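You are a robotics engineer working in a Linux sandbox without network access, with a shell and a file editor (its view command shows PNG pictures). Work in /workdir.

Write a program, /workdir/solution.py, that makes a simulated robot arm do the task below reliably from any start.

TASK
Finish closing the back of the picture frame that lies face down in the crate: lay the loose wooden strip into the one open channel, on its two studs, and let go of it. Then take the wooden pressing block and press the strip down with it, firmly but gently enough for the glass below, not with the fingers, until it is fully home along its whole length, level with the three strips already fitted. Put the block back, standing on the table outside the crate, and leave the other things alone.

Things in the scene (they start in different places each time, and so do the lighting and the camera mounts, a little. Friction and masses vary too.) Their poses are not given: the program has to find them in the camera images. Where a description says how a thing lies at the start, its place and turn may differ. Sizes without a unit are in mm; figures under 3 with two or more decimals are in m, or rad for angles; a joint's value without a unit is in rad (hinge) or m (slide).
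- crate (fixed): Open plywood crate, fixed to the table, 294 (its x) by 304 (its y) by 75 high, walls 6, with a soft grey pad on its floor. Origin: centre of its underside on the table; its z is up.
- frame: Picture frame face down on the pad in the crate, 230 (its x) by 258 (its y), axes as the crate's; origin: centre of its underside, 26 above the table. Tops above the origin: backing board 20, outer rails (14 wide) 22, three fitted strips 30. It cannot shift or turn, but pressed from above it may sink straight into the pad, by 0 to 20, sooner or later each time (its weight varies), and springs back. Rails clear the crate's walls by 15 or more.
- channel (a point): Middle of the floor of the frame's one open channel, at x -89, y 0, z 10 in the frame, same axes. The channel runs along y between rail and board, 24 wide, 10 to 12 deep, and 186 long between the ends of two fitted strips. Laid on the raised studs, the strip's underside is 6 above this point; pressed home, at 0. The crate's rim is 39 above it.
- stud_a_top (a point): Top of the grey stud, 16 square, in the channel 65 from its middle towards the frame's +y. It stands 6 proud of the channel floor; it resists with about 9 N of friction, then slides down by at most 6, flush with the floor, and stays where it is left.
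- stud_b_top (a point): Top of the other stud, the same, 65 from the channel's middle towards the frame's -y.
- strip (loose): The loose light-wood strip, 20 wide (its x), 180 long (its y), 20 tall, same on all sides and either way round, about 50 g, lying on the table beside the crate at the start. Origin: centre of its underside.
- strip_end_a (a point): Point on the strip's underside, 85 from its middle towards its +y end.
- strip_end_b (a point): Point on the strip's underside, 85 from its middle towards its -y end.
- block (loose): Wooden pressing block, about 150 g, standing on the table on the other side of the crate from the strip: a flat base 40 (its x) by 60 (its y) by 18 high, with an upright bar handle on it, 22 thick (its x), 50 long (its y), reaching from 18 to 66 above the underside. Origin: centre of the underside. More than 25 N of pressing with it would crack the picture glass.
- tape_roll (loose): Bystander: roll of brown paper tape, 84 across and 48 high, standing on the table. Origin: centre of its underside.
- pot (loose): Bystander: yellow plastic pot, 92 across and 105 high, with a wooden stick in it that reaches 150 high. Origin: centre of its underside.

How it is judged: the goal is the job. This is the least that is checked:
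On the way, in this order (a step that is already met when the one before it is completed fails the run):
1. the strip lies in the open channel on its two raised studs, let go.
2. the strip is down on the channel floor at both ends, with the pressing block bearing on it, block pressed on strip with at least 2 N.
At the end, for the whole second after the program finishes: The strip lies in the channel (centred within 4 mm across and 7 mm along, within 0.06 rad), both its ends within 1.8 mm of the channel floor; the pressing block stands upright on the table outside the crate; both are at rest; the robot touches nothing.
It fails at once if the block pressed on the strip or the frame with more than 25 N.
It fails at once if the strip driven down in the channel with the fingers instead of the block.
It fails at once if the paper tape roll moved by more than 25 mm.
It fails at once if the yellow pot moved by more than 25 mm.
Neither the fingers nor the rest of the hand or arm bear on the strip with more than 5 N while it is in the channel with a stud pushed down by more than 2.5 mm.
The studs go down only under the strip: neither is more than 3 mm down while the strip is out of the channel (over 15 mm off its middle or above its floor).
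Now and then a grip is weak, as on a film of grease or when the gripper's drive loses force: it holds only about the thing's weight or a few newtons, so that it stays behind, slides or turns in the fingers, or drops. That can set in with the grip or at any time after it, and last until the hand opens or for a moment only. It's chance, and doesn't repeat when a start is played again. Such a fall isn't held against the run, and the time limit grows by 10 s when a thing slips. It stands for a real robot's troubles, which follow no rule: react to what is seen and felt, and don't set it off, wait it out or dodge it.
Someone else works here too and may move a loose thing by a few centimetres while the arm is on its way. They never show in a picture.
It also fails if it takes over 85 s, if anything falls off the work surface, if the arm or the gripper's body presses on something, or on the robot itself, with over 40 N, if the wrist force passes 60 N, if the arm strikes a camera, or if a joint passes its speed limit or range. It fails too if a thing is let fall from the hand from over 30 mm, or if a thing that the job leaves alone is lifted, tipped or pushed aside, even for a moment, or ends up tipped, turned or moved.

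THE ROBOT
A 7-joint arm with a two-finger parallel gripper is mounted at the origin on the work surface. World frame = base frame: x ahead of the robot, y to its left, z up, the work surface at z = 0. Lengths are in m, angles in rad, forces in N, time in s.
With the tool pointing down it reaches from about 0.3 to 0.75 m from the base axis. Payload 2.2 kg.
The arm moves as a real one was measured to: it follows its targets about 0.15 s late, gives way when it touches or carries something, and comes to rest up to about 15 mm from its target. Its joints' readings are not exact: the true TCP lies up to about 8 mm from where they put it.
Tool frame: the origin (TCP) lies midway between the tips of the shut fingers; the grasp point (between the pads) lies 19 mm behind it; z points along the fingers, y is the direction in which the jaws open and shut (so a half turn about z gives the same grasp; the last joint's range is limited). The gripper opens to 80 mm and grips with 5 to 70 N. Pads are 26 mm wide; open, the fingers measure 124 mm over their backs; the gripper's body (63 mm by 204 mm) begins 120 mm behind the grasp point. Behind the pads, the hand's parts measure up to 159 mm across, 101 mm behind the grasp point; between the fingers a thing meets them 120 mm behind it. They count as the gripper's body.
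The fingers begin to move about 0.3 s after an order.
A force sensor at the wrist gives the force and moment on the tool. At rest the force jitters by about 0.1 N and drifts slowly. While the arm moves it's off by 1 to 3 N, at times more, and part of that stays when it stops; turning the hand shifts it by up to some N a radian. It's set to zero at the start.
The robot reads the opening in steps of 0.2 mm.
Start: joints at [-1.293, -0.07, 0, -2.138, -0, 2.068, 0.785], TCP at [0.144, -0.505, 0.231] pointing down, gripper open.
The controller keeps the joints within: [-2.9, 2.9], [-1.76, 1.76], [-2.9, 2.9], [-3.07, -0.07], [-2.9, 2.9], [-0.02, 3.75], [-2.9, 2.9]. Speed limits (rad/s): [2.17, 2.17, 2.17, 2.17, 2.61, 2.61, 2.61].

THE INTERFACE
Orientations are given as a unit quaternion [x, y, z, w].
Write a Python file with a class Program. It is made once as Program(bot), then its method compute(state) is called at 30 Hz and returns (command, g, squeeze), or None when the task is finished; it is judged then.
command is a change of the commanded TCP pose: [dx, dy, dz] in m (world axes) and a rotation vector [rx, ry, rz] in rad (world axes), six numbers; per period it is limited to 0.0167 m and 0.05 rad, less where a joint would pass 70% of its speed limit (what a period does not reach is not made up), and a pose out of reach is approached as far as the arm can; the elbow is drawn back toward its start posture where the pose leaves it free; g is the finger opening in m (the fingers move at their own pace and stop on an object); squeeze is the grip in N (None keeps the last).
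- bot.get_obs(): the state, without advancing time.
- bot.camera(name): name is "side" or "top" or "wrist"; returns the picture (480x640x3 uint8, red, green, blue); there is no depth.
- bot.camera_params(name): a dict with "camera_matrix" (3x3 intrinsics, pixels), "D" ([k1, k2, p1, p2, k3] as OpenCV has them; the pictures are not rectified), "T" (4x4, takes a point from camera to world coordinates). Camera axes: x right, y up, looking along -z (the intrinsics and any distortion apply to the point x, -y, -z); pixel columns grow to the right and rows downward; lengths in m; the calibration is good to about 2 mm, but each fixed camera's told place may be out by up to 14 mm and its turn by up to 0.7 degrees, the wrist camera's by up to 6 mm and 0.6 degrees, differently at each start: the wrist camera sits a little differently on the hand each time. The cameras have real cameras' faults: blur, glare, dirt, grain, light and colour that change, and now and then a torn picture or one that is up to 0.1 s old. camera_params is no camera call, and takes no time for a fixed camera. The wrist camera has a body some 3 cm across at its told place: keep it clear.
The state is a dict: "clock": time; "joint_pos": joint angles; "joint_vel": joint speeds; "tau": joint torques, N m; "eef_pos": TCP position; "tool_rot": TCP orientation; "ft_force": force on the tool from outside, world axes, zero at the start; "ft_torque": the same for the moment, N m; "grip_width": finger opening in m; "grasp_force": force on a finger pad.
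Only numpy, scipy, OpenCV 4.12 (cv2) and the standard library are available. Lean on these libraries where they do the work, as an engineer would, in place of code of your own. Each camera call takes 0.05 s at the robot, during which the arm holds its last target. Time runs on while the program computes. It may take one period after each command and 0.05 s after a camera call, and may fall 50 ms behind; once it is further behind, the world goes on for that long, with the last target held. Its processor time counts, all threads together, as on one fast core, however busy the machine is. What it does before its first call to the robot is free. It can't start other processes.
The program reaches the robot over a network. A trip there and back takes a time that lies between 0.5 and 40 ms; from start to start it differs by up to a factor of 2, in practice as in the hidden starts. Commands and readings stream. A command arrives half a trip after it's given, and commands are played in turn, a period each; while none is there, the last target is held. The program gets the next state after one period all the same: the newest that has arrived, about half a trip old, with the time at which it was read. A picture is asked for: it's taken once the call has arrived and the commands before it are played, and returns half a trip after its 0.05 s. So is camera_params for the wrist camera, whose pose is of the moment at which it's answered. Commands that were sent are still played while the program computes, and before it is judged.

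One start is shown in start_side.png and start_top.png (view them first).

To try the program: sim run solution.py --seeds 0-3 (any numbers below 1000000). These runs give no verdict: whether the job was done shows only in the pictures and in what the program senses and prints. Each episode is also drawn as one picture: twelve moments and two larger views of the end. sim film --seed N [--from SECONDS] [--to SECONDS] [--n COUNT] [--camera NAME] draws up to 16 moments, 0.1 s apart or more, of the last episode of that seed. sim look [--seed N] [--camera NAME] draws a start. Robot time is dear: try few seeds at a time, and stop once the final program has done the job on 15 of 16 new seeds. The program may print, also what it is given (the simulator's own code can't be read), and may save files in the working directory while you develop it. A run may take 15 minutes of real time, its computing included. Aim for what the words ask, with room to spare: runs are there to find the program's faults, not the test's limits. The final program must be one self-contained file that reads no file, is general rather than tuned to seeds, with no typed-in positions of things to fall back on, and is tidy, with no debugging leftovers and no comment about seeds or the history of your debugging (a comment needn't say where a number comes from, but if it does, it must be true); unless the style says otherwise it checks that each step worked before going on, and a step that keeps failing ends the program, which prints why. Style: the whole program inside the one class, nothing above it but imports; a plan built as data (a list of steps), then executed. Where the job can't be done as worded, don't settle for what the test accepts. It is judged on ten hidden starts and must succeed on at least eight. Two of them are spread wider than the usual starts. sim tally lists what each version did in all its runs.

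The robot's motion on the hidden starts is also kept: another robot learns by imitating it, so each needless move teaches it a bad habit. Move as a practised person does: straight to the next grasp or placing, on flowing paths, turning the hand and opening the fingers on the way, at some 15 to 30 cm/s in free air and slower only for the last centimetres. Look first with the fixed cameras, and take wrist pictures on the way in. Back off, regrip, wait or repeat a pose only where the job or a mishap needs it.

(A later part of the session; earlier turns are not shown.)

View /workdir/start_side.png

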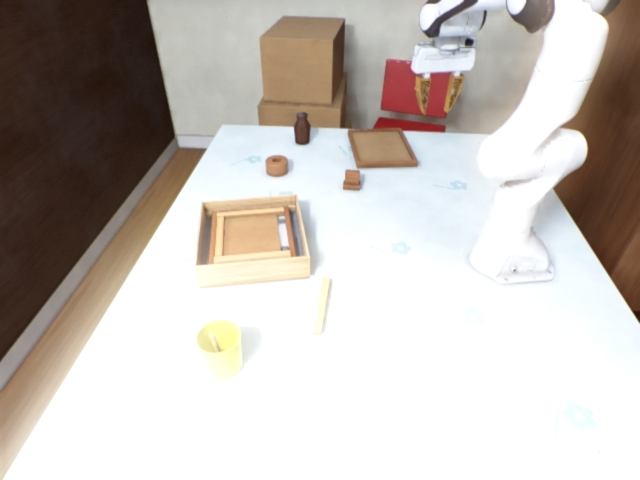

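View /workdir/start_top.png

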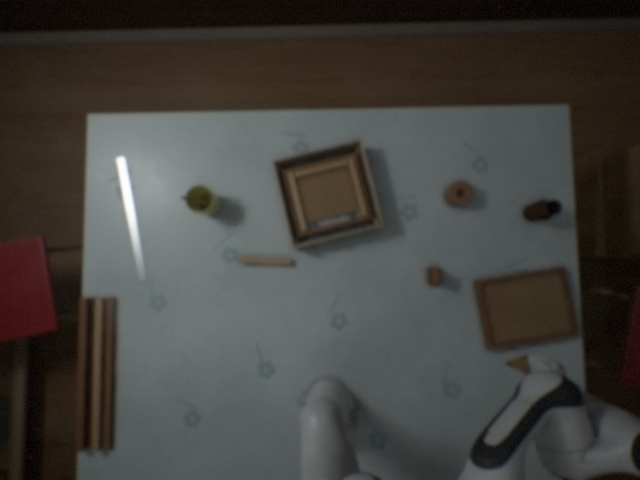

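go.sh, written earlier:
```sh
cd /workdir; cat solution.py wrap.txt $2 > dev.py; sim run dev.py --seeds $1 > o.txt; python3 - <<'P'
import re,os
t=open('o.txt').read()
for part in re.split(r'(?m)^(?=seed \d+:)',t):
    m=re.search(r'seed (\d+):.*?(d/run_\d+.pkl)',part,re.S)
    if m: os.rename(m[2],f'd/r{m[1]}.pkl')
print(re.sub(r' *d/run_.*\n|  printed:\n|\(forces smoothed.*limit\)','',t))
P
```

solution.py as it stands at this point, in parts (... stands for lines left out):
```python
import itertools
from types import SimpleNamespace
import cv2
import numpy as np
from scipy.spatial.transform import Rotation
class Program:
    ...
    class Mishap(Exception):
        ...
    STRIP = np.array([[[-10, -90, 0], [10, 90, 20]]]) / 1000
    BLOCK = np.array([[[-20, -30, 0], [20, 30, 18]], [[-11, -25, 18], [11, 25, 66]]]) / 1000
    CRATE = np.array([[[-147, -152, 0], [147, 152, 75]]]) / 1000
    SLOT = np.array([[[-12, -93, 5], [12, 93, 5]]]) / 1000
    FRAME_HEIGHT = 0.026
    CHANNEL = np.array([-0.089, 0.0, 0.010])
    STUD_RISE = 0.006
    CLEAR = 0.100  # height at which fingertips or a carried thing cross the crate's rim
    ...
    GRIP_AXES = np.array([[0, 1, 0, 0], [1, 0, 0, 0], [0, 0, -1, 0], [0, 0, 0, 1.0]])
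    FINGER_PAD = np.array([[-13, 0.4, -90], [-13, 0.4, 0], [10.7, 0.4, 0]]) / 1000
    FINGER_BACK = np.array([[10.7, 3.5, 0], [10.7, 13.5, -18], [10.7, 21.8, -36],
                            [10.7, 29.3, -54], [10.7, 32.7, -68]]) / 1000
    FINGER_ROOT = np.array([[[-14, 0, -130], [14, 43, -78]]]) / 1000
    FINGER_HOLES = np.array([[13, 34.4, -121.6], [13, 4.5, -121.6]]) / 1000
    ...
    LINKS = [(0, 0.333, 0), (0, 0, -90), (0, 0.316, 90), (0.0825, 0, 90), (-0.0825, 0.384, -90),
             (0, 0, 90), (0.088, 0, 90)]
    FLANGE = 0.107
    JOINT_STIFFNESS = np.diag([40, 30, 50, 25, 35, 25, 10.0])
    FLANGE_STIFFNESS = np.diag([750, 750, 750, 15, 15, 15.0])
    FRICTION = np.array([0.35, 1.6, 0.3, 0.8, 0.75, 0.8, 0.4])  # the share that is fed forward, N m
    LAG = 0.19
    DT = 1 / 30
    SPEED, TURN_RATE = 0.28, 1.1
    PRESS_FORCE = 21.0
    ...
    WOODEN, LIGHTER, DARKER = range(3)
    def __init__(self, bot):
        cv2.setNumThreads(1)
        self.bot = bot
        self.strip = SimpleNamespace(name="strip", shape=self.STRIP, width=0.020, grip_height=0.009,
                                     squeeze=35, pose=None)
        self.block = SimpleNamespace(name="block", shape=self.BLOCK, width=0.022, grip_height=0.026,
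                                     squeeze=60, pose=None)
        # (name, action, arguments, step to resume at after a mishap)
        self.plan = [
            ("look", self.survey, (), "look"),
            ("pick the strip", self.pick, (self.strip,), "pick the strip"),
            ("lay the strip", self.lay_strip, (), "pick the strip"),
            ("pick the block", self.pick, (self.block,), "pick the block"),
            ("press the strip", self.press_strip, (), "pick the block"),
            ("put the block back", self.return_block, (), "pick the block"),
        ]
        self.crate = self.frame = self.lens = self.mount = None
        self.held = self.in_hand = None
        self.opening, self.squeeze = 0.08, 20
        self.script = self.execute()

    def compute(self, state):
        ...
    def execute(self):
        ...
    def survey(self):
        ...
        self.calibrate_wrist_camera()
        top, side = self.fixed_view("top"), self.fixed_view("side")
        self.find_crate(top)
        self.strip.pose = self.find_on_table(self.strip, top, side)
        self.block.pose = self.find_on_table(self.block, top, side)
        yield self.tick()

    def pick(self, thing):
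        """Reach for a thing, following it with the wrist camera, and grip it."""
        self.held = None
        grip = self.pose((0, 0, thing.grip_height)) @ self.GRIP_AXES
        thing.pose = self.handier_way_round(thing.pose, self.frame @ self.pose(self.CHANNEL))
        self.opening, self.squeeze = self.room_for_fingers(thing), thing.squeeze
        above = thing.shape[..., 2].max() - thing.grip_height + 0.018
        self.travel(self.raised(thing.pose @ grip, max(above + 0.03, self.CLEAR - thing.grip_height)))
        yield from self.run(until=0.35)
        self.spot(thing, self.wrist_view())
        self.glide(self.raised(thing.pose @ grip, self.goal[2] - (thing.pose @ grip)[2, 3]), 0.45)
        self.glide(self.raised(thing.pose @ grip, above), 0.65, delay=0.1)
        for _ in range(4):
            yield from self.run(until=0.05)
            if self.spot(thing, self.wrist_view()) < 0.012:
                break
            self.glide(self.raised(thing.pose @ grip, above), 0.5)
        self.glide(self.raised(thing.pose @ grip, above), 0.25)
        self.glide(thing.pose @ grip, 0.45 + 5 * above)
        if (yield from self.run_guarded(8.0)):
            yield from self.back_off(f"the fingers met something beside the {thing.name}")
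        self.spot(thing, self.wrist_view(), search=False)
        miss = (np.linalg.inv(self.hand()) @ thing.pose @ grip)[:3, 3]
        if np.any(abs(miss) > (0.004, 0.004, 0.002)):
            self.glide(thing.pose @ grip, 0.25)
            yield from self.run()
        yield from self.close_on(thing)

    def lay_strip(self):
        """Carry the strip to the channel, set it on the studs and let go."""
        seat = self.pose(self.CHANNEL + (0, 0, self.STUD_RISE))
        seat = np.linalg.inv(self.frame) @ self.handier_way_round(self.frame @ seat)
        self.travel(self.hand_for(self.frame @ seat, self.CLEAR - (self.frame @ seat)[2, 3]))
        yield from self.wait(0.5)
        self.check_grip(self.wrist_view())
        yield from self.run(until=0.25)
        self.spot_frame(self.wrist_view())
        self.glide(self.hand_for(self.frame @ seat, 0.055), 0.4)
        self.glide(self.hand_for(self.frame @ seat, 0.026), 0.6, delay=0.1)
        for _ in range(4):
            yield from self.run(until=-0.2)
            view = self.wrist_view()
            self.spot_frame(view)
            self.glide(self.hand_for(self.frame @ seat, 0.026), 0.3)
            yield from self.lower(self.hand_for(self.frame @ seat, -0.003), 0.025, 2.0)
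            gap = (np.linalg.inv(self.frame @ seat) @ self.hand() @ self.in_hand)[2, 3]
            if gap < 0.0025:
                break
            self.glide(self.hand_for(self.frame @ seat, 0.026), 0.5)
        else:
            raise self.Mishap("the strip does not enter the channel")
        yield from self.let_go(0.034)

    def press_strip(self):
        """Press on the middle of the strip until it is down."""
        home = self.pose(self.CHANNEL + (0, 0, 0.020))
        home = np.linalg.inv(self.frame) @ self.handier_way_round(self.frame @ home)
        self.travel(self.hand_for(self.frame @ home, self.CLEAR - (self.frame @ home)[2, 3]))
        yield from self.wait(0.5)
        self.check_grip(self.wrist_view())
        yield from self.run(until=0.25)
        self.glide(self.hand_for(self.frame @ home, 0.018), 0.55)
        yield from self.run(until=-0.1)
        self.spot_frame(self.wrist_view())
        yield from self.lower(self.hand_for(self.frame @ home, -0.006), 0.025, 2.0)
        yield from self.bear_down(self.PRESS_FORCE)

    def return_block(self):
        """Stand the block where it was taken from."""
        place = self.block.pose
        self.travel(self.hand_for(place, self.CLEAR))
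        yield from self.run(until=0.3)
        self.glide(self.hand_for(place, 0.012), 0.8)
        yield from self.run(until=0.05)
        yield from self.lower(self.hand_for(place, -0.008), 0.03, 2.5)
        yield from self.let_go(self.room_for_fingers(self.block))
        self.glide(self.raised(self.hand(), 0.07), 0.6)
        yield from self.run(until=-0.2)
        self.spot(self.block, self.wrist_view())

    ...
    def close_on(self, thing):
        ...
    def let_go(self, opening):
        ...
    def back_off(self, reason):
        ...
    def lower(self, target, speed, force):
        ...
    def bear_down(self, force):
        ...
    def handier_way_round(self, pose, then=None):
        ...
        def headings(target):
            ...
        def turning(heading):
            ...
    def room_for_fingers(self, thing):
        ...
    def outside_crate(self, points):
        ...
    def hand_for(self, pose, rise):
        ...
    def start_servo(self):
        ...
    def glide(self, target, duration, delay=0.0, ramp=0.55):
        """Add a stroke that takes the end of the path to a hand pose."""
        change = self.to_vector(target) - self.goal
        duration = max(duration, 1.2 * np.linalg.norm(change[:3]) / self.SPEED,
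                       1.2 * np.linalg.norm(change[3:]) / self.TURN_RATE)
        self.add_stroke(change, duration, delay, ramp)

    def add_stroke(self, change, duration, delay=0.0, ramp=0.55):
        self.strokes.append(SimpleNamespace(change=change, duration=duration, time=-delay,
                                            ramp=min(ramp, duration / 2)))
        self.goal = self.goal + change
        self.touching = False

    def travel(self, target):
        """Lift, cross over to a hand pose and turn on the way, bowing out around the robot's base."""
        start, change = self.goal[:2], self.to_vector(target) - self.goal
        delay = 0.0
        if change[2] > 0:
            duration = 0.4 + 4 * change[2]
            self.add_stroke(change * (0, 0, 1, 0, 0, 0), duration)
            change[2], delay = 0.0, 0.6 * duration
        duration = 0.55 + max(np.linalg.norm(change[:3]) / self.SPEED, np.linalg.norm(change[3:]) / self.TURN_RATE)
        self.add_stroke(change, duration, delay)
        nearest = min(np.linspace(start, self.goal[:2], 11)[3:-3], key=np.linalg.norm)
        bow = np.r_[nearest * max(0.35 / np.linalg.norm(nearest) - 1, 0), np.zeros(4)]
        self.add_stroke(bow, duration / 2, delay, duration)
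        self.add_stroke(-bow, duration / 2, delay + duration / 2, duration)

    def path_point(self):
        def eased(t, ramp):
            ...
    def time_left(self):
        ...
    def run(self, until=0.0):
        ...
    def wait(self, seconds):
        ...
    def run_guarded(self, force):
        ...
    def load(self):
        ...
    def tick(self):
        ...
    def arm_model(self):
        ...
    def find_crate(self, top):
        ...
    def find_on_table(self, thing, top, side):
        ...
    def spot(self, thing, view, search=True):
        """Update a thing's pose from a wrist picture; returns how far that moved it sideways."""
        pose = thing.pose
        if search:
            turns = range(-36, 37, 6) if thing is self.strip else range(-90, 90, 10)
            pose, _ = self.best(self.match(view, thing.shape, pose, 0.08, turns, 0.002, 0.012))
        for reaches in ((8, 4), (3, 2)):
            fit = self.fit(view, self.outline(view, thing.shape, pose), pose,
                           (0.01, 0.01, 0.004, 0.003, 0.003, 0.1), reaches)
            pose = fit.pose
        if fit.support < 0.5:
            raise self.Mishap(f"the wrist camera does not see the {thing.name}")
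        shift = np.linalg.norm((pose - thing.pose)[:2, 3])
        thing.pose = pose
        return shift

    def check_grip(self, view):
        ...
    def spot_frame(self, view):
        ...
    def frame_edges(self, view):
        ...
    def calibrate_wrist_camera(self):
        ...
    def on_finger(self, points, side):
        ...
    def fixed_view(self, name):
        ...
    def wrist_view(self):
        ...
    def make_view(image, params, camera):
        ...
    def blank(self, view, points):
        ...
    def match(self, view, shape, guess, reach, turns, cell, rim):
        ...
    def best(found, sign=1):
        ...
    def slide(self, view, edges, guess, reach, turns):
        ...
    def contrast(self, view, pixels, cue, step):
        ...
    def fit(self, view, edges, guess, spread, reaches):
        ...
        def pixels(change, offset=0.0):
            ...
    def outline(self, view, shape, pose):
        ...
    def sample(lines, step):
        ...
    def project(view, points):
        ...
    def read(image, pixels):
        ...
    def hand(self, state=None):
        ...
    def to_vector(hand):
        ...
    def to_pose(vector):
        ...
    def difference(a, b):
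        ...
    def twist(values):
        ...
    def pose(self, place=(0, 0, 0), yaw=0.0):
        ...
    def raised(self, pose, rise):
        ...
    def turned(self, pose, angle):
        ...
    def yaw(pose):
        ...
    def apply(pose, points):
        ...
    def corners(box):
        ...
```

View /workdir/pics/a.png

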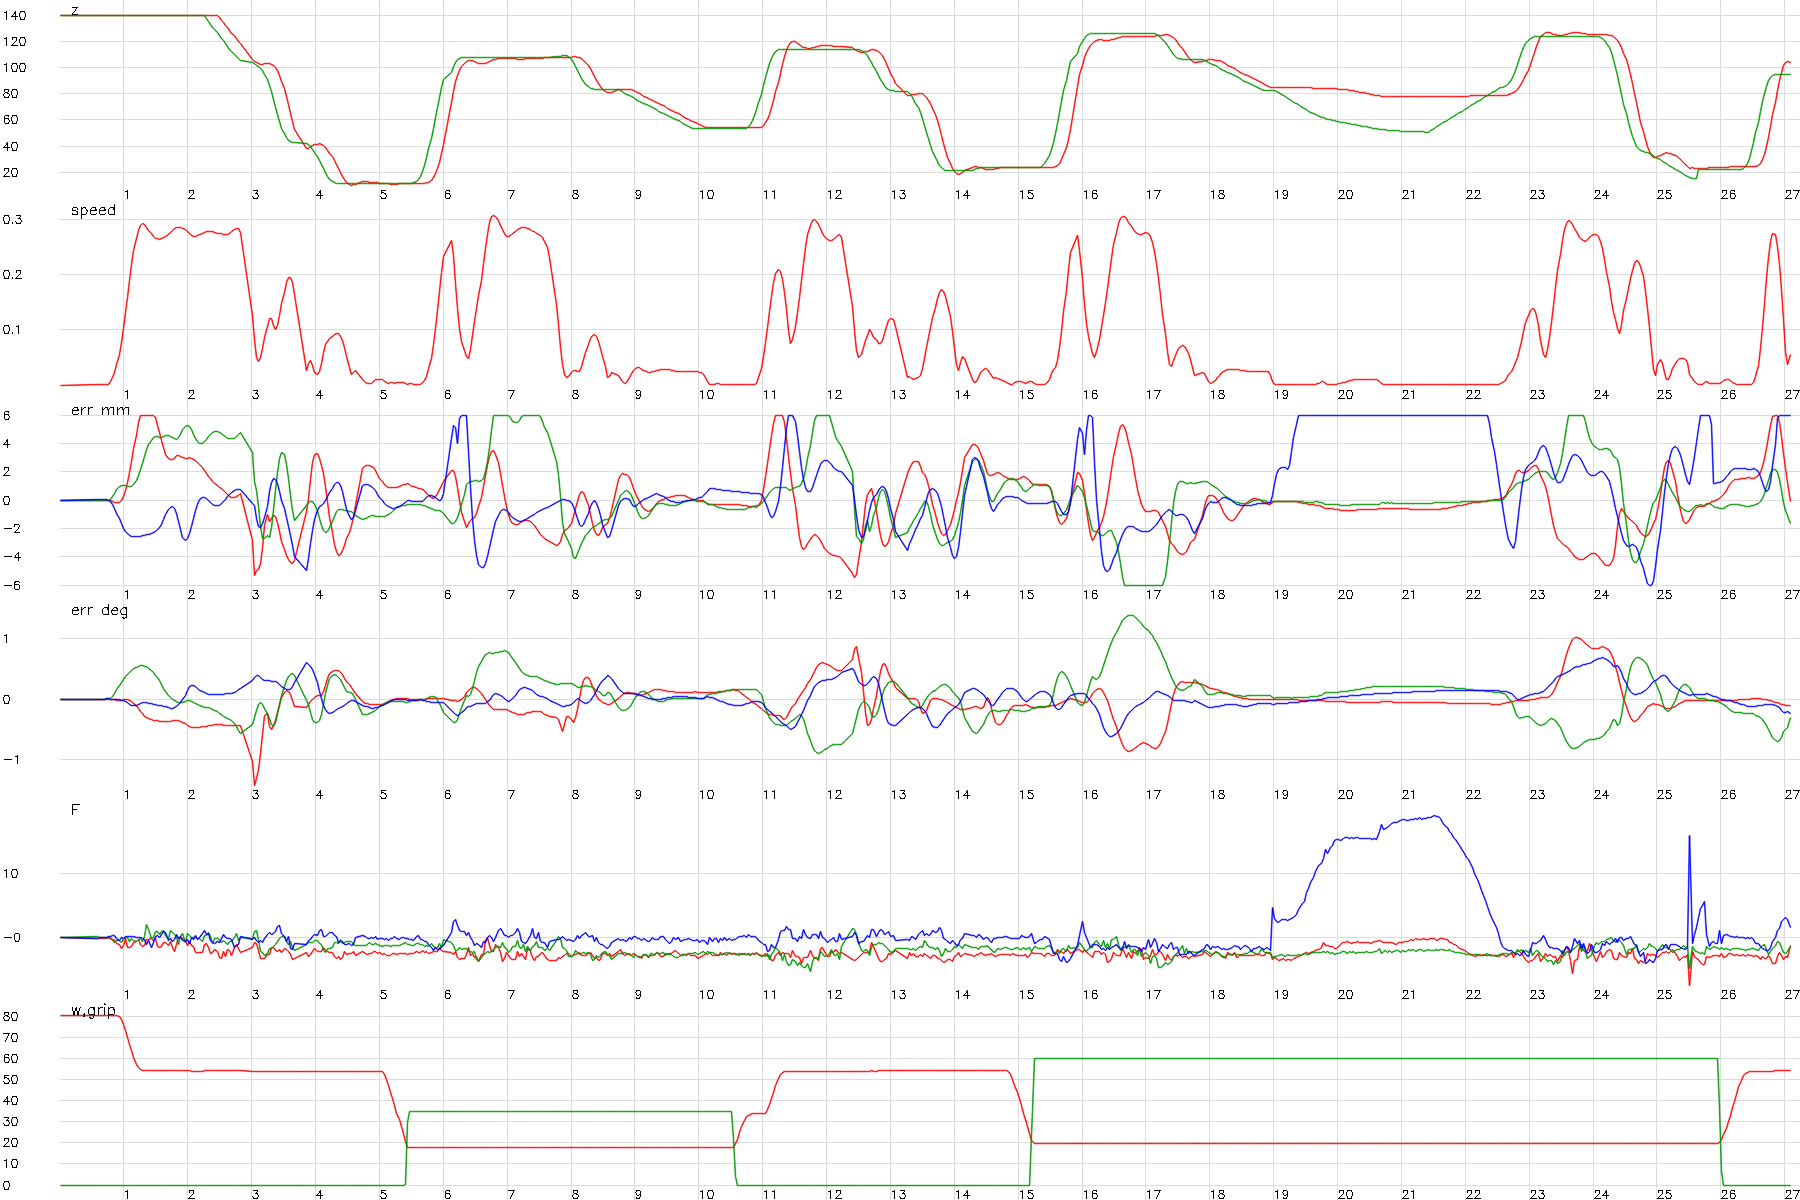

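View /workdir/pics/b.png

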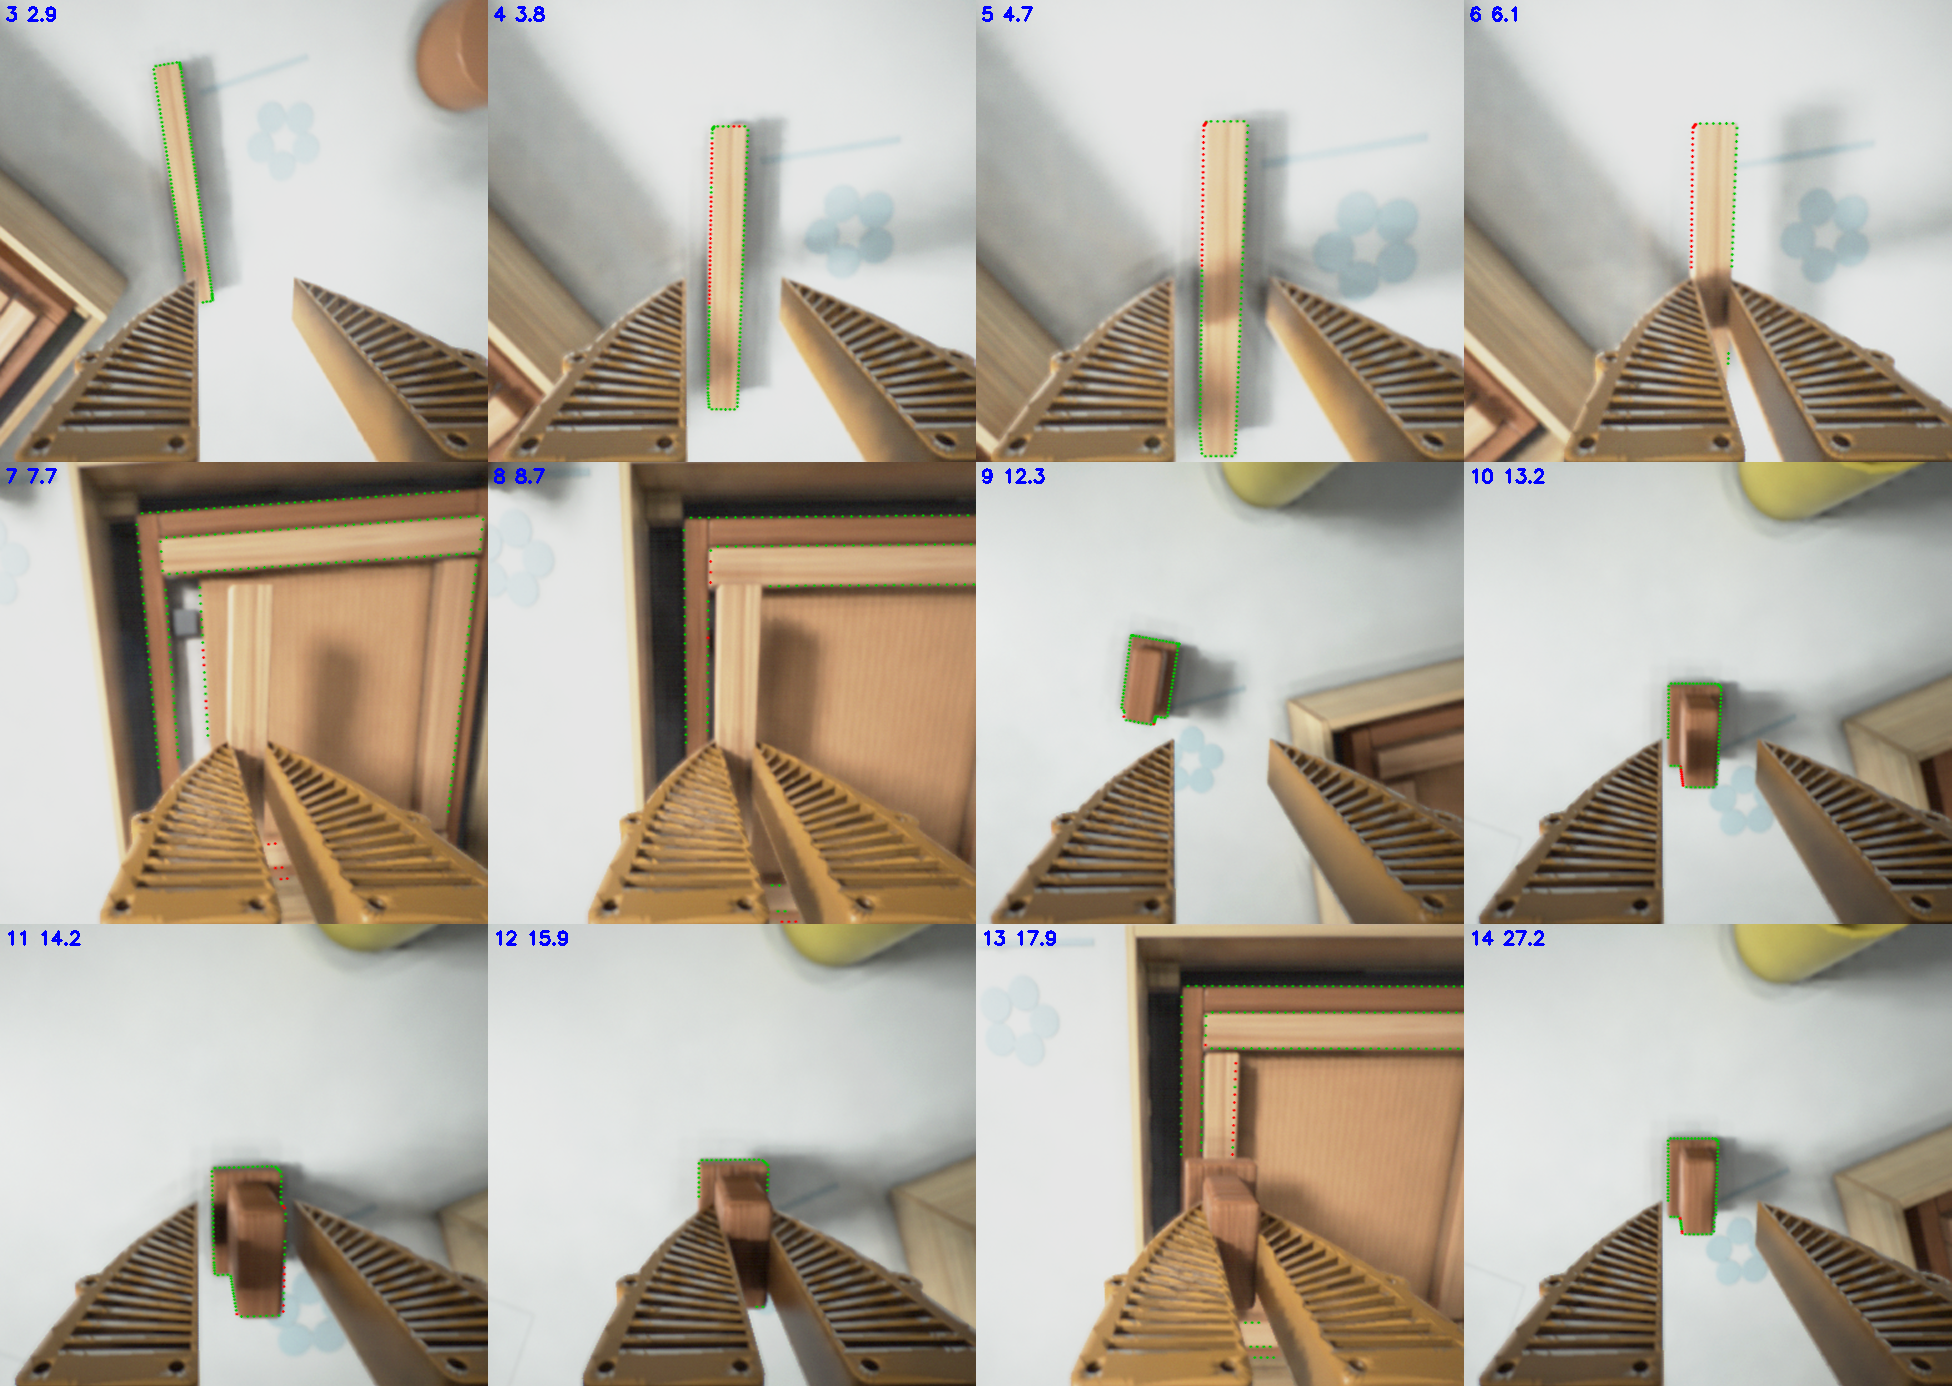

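```bash
cd /workdir; cat > ed.py <<'E'
import re
def load(): return open('solution.py').read()
def rep(a,b):
    t=load();assert t.count(a)==1,(t.count(a),a);open('solution.py','w').write(t.replace(a,b))
def method(name,new):
    t=load();m=re.search(r'(?ms)^(    @staticmethod\n)?    def %s\(.*?(?=^    (def |@|# ---)|\Z)'%name,t)
    open('solution.py','w').write(t[:m.start()]+(new.strip('\n')+'\n\n' if new else '')+t[m.end():])
E
python3 - <<'E'
from ed import *
method('pick','''
    def pick(self, thing):
        """Reach for a thing, following it with the wrist camera, and grip it."""
        self.held = None
        grip = self.pose((0, 0, thing.grip_height)) @ self.GRIP_AXES
        thing.pose = self.handier_way_round(thing.pose, self.frame @ self.pose(self.CHANNEL))
        above = thing.shape[..., 2].max() - thing.grip_height + 0.012
        high = max(above + 0.035, self.CLEAR - thing.grip_height)
        self.travel(self.raised(thing.pose @ grip, high))
        yield from self.wait(0.3)
        self.opening, self.squeeze = self.room_for_fingers(thing), thing.squeeze
        yield from self.run(until=0.5)
        self.spot(thing, self.wrist_view())
        self.steer(thing.pose @ grip, 0.6)
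        self.glide(self.raised(thing.pose @ grip, above), 0.8, delay=0.1)
        for _ in range(4):
            yield from self.run(until=0.25)
            if self.spot(thing, self.wrist_view()) < 0.012:
                break
            self.steer(thing.pose @ grip, 0.7)
        self.steer(thing.pose @ grip, 0.35)
        self.glide(thing.pose @ grip, 0.6 + 6 * above)
        if (yield from self.run_guarded(8.0)):
            yield from self.back_off(f"the fingers met something beside the {thing.name}")
        self.spot(thing, self.wrist_view(), search=False)
        miss = (np.linalg.inv(self.hand()) @ thing.pose @ grip)[:3, 3]
        if np.any(abs(miss) > (0.004, 0.004, 0.002)):
            self.glide(thing.pose @ grip, 0.25)
            yield from self.run()
        yield from self.close_on(thing)
''')
rep('''    def add_stroke(''','''    def steer(self, target, duration):
        """Like glide, but leaving the path's height as it is."""
        self.glide(self.raised(target, self.goal[2] - target[2, 3]), duration)

    def add_stroke(''')
rep("0.0, 0.6 * duration","0.0, 0.45 * duration")
rep('''        yield from self.wait(0.5)
        self.check_grip(self.wrist_view())
        yield from self.run(until=0.25)
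        self.spot_frame(self.wrist_view())
        self.glide(self.hand_for(self.frame @ seat, 0.055), 0.4)
''','''        yield from self.wait(0.45)
        self.check_grip(self.wrist_view())
        yield from self.run(until=0.35)
        self.spot_frame(self.wrist_view())
        self.steer(self.hand_for(self.frame @ seat, 0), 0.5)
''')
rep("yield from self.run(until=-0.2)\n            view","yield from self.run(until=-0.1)\n            view")
rep("self.glide(self.hand_for(self.frame @ seat, 0.026), 0.3)","self.steer(self.hand_for(self.frame @ seat, 0), 0.3)")
rep("seat, -0.003), 0.025","seat, -0.010), 0.022")
rep("home, -0.006), 0.025","home, -0.006), 0.02")
rep("place, -0.008), 0.03","place, -0.008), 0.02")
rep("(0.01, 0.01, 0.004, 0.003, 0.003, 0.1)","(0.01, 0.01, 0.004 if thing is self.strip else 1e-4, 0.001, 0.001, 0.1)")
rep("        yield from self.let_go(0.034)\n","        self.block.pose[2, 3] = self.strip.pose[2, 3]\n        yield from self.let_go(0.034)\n        self.wrist_view()\n")
rep("width=0.020","width=0.018");rep("width=0.022","width=0.020")
E
cat > cal.txt <<'E'
    def close_on(s,thing):
        h=s.to_pose(s.goal)
        r=yield from Base.lower(s,s.raised(h,-.04),.018,2.)
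        print('TOUCH',thing.name,r,'tip z %.1f vision %.1f'%(s.state['eef_pos'][2]*1e3,thing.pose[2,3]*1e3))
        s.glide(h,.6);yield from s.run(-.3)
        yield from super().close_on(thing)
        print('in hand',s.in_hand[:3,3]*1e3,'tip z %.1f'%(s.state['eef_pos'][2]*1e3))
E
bash go.sh 0-5 cal.txt; for i in 0 1 2 3 4 5; do python3 show.py $i | grep -v ' spot '; echo; done
```

```text
seed 0: ran (34.95 s, 0.74 s of it while the program computed)
  peaks : {'wrist_N': 19.27, 'joint_speed': 0.37}
    5.1 s, pick the strip: the fingers met something beside the strip
    TOUCH strip True tip z 4.0 vision 3.4
    in hand [-1.5  0.   6.6] tip z 10.0
    14.3 lower True [0.2 0.3 1.8] [ 0.1 -0.   0. ] z 44.5
    TOUCH block True tip z 4.3 vision 3.4
    in hand [-0.3  0.  25.9] tip z 29.3
    25.3 lower True [-0.   0.4 22. ] [ 0.  0. -0.] z 64.6
    31.9 lower True [-176.3  190.3  -41. ] [-20.6   0.1  -0.8] z 3.1
    Done: the strip is home and the block is back on the table.
seed 1: ran (35.33 s, 0.75 s of it while the program computed)
  peaks : {'wrist_N': 19.56, 'joint_speed': 0.32}
    TOUCH strip True tip z 3.7 vision -3.0
    in hand [-0.6  0.   7.2] tip z 4.2
    10.7 lower True [-0.1 -0.8  8.5] [-180.    -0.1    0.2] z 52.6
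    13.2 s, pick the block: the wrist camera does not see the block
    TOUCH block True tip z 2.7 vision -3.0
    in hand [-0.3  0.  25.5] tip z 22.5
    22.7 lower True [ 1.5  0.9 26.8] [-180.     0.1   -0.2] z 70.4
    32.2 lower True [143.8 378.7 -41.1] [179.5  -0.3  -0.9] z -2.9
    Done: the strip is home and the block is back on the table.
seed 2: ran (34.04 s, 0.68 s of it while the program computed)
  peaks : {'wrist_N': 19.03, 'joint_speed': 0.42}; upsets: ['strip was moved 19 mm at 1.9 s']
    2.2 s, pick the strip: the wrist camera does not see the strip
    TOUCH strip True tip z 3.5 vision 3.9
    in hand [-0.6  0.   8.7] tip z 12.6
    12.1 lower True [0.4 0.1 3.2] [-0.1 -0.1 -0. ] z 46.1
    TOUCH block True tip z 2.8 vision 3.9
    in hand [-1.1  0.  24.9] tip z 28.8
    22.7 lower True [-0.3  0.9 24.4] [0.1 0.1 0.1] z 66.8
    31.0 lower True [-211.2    3.1  -38. ] [-22.4   0.   -0.6] z 3.5
    Done: the strip is home and the block is back on the table.
seed 3: ran (31.17 s, 0.68 s of it while the program computed)
  peaks : {'wrist_N': 19.63, 'joint_speed': 0.33}; upsets: ['strip was moved 25 mm at 1.6 s']
    2.2 s, pick the strip: the wrist camera does not see the strip
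    TOUCH strip True tip z 3.7 vision 4.8
    in hand [-0.8  0.   9.2] tip z 14.0
    11.3 lower True [ 0.1 -0.1  8.5] [-179.9   -0.    -0. ] z 53.3
    TOUCH block True tip z 3.4 vision 4.8
    in hand [-0.5  0.  25. ] tip z 29.8
    22.3 lower True [ 1.5  0.8 23.6] [-179.9    0.    -0.1] z 69.9
    28.1 lower True [ 15.6 236.4 -39.9] [-160.7    0.2   -0.3] z 4.6
    Done: the strip is home and the block is back on the table.
seed 4: ran (19.21 s, 0.76 s of it while the program computed)
  peaks : {'wrist_N': 5.27, 'joint_speed': 0.24}
    TOUCH strip True tip z 3.6 vision 5.0
    in hand [0.6 0.  9.2] tip z 14.2
    7.4 s, lay the strip: the strip slipped out of the fingers
    TOUCH strip True tip z 3.2 vision 5.3
    in hand [0.4 0.  8.8] tip z 14.1
    15.1 s, lay the strip: the wrist camera does not see the frame
    16.4 s, pick the strip: the wrist camera does not see the strip
    16.8 s, pick the strip: the wrist camera does not see the strip
    17.2 s, pick the strip: the wrist camera does not see the strip
    17.7 s, pick the strip: the wrist camera does not see the strip
    Giving up: 'pick the strip' keeps failing.
seed 5: ran (38.22 s, 0.68 s of it while the program computed)
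  peaks : {'wrist_N': 18.74, 'joint_speed': 0.58}
    TOUCH strip True tip z 3.3 vision -4.0
    in hand [0.  0.  8.1] tip z 4.1
    13.1 lower False [ 1.1 -0.  -2.3] [-0.1 -0.1  0. ] z 41.8
    15.7 s, pick the block: the wrist camera does not see the block
    TOUCH block True tip z 3.2 vision -4.0
    in hand [-0.8  0.  26. ] tip z 22.1
    26.0 lower True [ 0.1 -0.1 14.8] [ 0.   0.1 -0. ] z 58.5
    35.1 lower True [ 170.1 -431.   -43.5] [75.6  0.3 -0.2] z -4.0
    Done: the strip is home and the block is back on the table.
seed 0 drawn, picture: /workdir/pics/film_32_0.png
seed 1 drawn, picture: /workdir/pics/film_32_1.png
seed 2 drawn, picture: /workdir/pics/film_32_2.png
seed 3 drawn, picture: /workdir/pics/film_32_3.png
seed 4 drawn, picture: /workdir/pics/film_32_4.png
seed 5 drawn, picture: /workdir/pics/film_32_5.png
6 run

8 10.3 check_grip [-0.4 -0.1 -0.1] [ 0.1 -0.  -0.1] 0.51 [ 0.  -0.   nan  nan  2.8  2.4]
9 11.7 spot_frame [560.8  77.5  34. ] [-51.3  -0.    0.4] 0.91 [ 0.3  0.5  1.9 -0.   2.2  2.  -2.   nan  nan -0.5  0.7 -0.1 -0.4 -1.2]
10 12.6 spot_frame [559.6  78.2  33. ] [-51.4  -0.2   0.6] 0.97 [-0.2 -0.9  nan -0.   2.   0.9 -0.7  nan  nan -0.2  0.7  0.1 -1.1 -0.9]
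15 22.3 check_grip [-0.2  0.4 -0.2] [ 0. -0. -0.] 0.89 [ 0.4  0.7  nan  nan  0.3 -0.1  1.9  nan  2.3  nan]
16 24.2 spot_frame [559.2  78.4  33.1] [-51.4  -0.4   0.8] 0.88 [-0.1 -1.7  2.4  0.   0.8  0.5 -0.9  nan  nan -0.2  0.6  0.  -0.9 -0.4]

7 7.5 check_grip [ 0.9  0.  -0.2] [-0.3 -0.  -0.3] 0.92 [ nan  0.2  nan  nan  0.7 -0. ]
8 8.4 spot_frame [686.4 -76.6  34.1] [44.6 -0.4 -0.6] 0.86 [-1.1  0.5  0.8 -0.2 -0.7  0.9 -0.2 -0.6 -2.   1.2  0.  -0.9  nan -0.3]
9 9.3 spot_frame [684.9 -75.3  34.8] [44.7 -0.4 -0.8] 0.88 [-0.   nan  nan  0.  -1.3  0.2  0.  -1.1 -1.6  nan -0.  -1.2  nan -0.9]
15 19.4 check_grip [ 0.1 -0.8 -0.2] [-0.  -0.  -0.3] 0.87 [0.  0.7 nan 0.1 0.1 0.2 nan nan 1.8 nan]
16 21.8 spot_frame [684.8 -75.7  34.2] [44.7 -0.3 -0.9] 0.90 [-0.   1.7  1.4  0.  -0.6  0.4 -0.1 -0.5 -0.7  0.7 -0.1 -0.8 -0.8 -1.1]

7 7.6 check_grip [-0.1  0.1  0.1] [-0.2  0.   0.2] 1.00 [-0.2 -0.   nan  nan -0.1  0.2]
8 9.6 spot_frame [611.9  68.5  33.5] [-43.8  -0.    0.4] 0.95 [ 0.   1.2  0.7 -0.1 -0.1  0.4 -1.6  nan -0.5 -0.3  0.2 -0.1 -0.4 -2.3]
9 10.4 spot_frame [610.6  69.3  33.2] [-43.8  -0.2   0.8] 0.98 [-0.1 -0.2  nan -0.   0.6  0.3 -0.   nan  nan -0.1  0.3  0.1 -1.  -1.8]
14 20.0 check_grip [-0.5  0.6 -0.2] [-0.  -0.  -0.1] 0.91 [ 0.6  0.6  nan  nan  0.7 -0.1  nan  nan  2.4  nan]
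15 21.6 spot_frame [610.3  69.2  32.8] [-43.8  -0.3   0.8] 0.96 [ 0.1  1.   0.3 -0.  -0.1  0.4 -0.6  nan  nan -0.1  0.3  0.1 -0.9 -1.4]

7 7.6 check_grip [-0.4  0.  -0.2] [-0.1 -0.  -0. ] 1.00 [-0.1  0.1  nan  nan  0.   0.3]
8 9.0 spot_frame [602.7  83.2  35.9] [ 7.3  0.  -0.2] 1.00 [ nan  nan  0.   0.  -0.6 -0.  -0.4  nan -0.3  nan  nan  nan  nan  nan]
9 9.9 spot_frame [602.2  83.7  34.9] [ 6.9 -0.1 -0.2] 0.86 [ 0.4  nan -0.6  0.1 -0.2 -0.  -1.3 -1.4 -0.9  nan -1.4  0.1  nan -0.5]
14 19.6 check_grip [-0.3  0.3 -0. ] [ 0.1 -0.   0.3] 0.69 [-0.7  2.1  nan  nan  0.  -0.1  0.7  nan  nan  nan]
15 21.3 spot_frame [600.7  83.7  36.5] [ 6.8 -0.1 -0.4] 0.83 [ 2.7  0.7 -2.6  0.  -0.1 -0.  -0.6  0.8 -0.7  0.1  0.1 -1.3  nan -0.5]

9 13.8 check_grip [-0.5 -0.1 -0.3] [ 0.1 -0.  -0.4] 0.98 [-0.1  0.2  nan  nan  0.3  0.3]
10 15.1 spot_frame [660.7  28.8  19.4] [-44.5  -0.1  -0.1] 0.42 [ 0.1 -1.9 -0.4  nan  nan  nan  nan  nan  nan  1.9 -0.6  1.2  nan  nan]

6 9.0 check_grip [ 1.5 -0.2  0.2] [-0.2  0.   0.4] 1.00 [ 0.1 -0.   nan  nan  0.5 -0.3]
7 10.3 spot_frame [549.9  99.4  34. ] [-23.7  -0.    0.4] 0.95 [ nan -0.2 -0.3  0.   nan  2.1  nan -0.1  nan -0.7  0.1 -0.1  nan -1. ]
8 11.2 spot_frame [552.3  98.4  34.2] [-23.5  -0.1   0.5] 0.96 [-0.1  nan  nan -0.   1.   1.8 -3.2  nan  nan -0.4  0.2 -0.  -0.1  nan]
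14 21.9 check_grip [ 0.7 -0.6  0.1] [-0.  0.  0.] 0.94 [-0.3 -0.1  nan  nan  0.1  0.   0.1  nan  2.   nan]
15 24.4 spot_frame [552.4  99.   33.8] [-23.5  -0.1   0.6] 0.85 [ 0.  -2.6  2.5  0.1 -2.1  1.2 -2.9  nan  nan -0.3  0.3 -0.  -0.2 -0.5]
```

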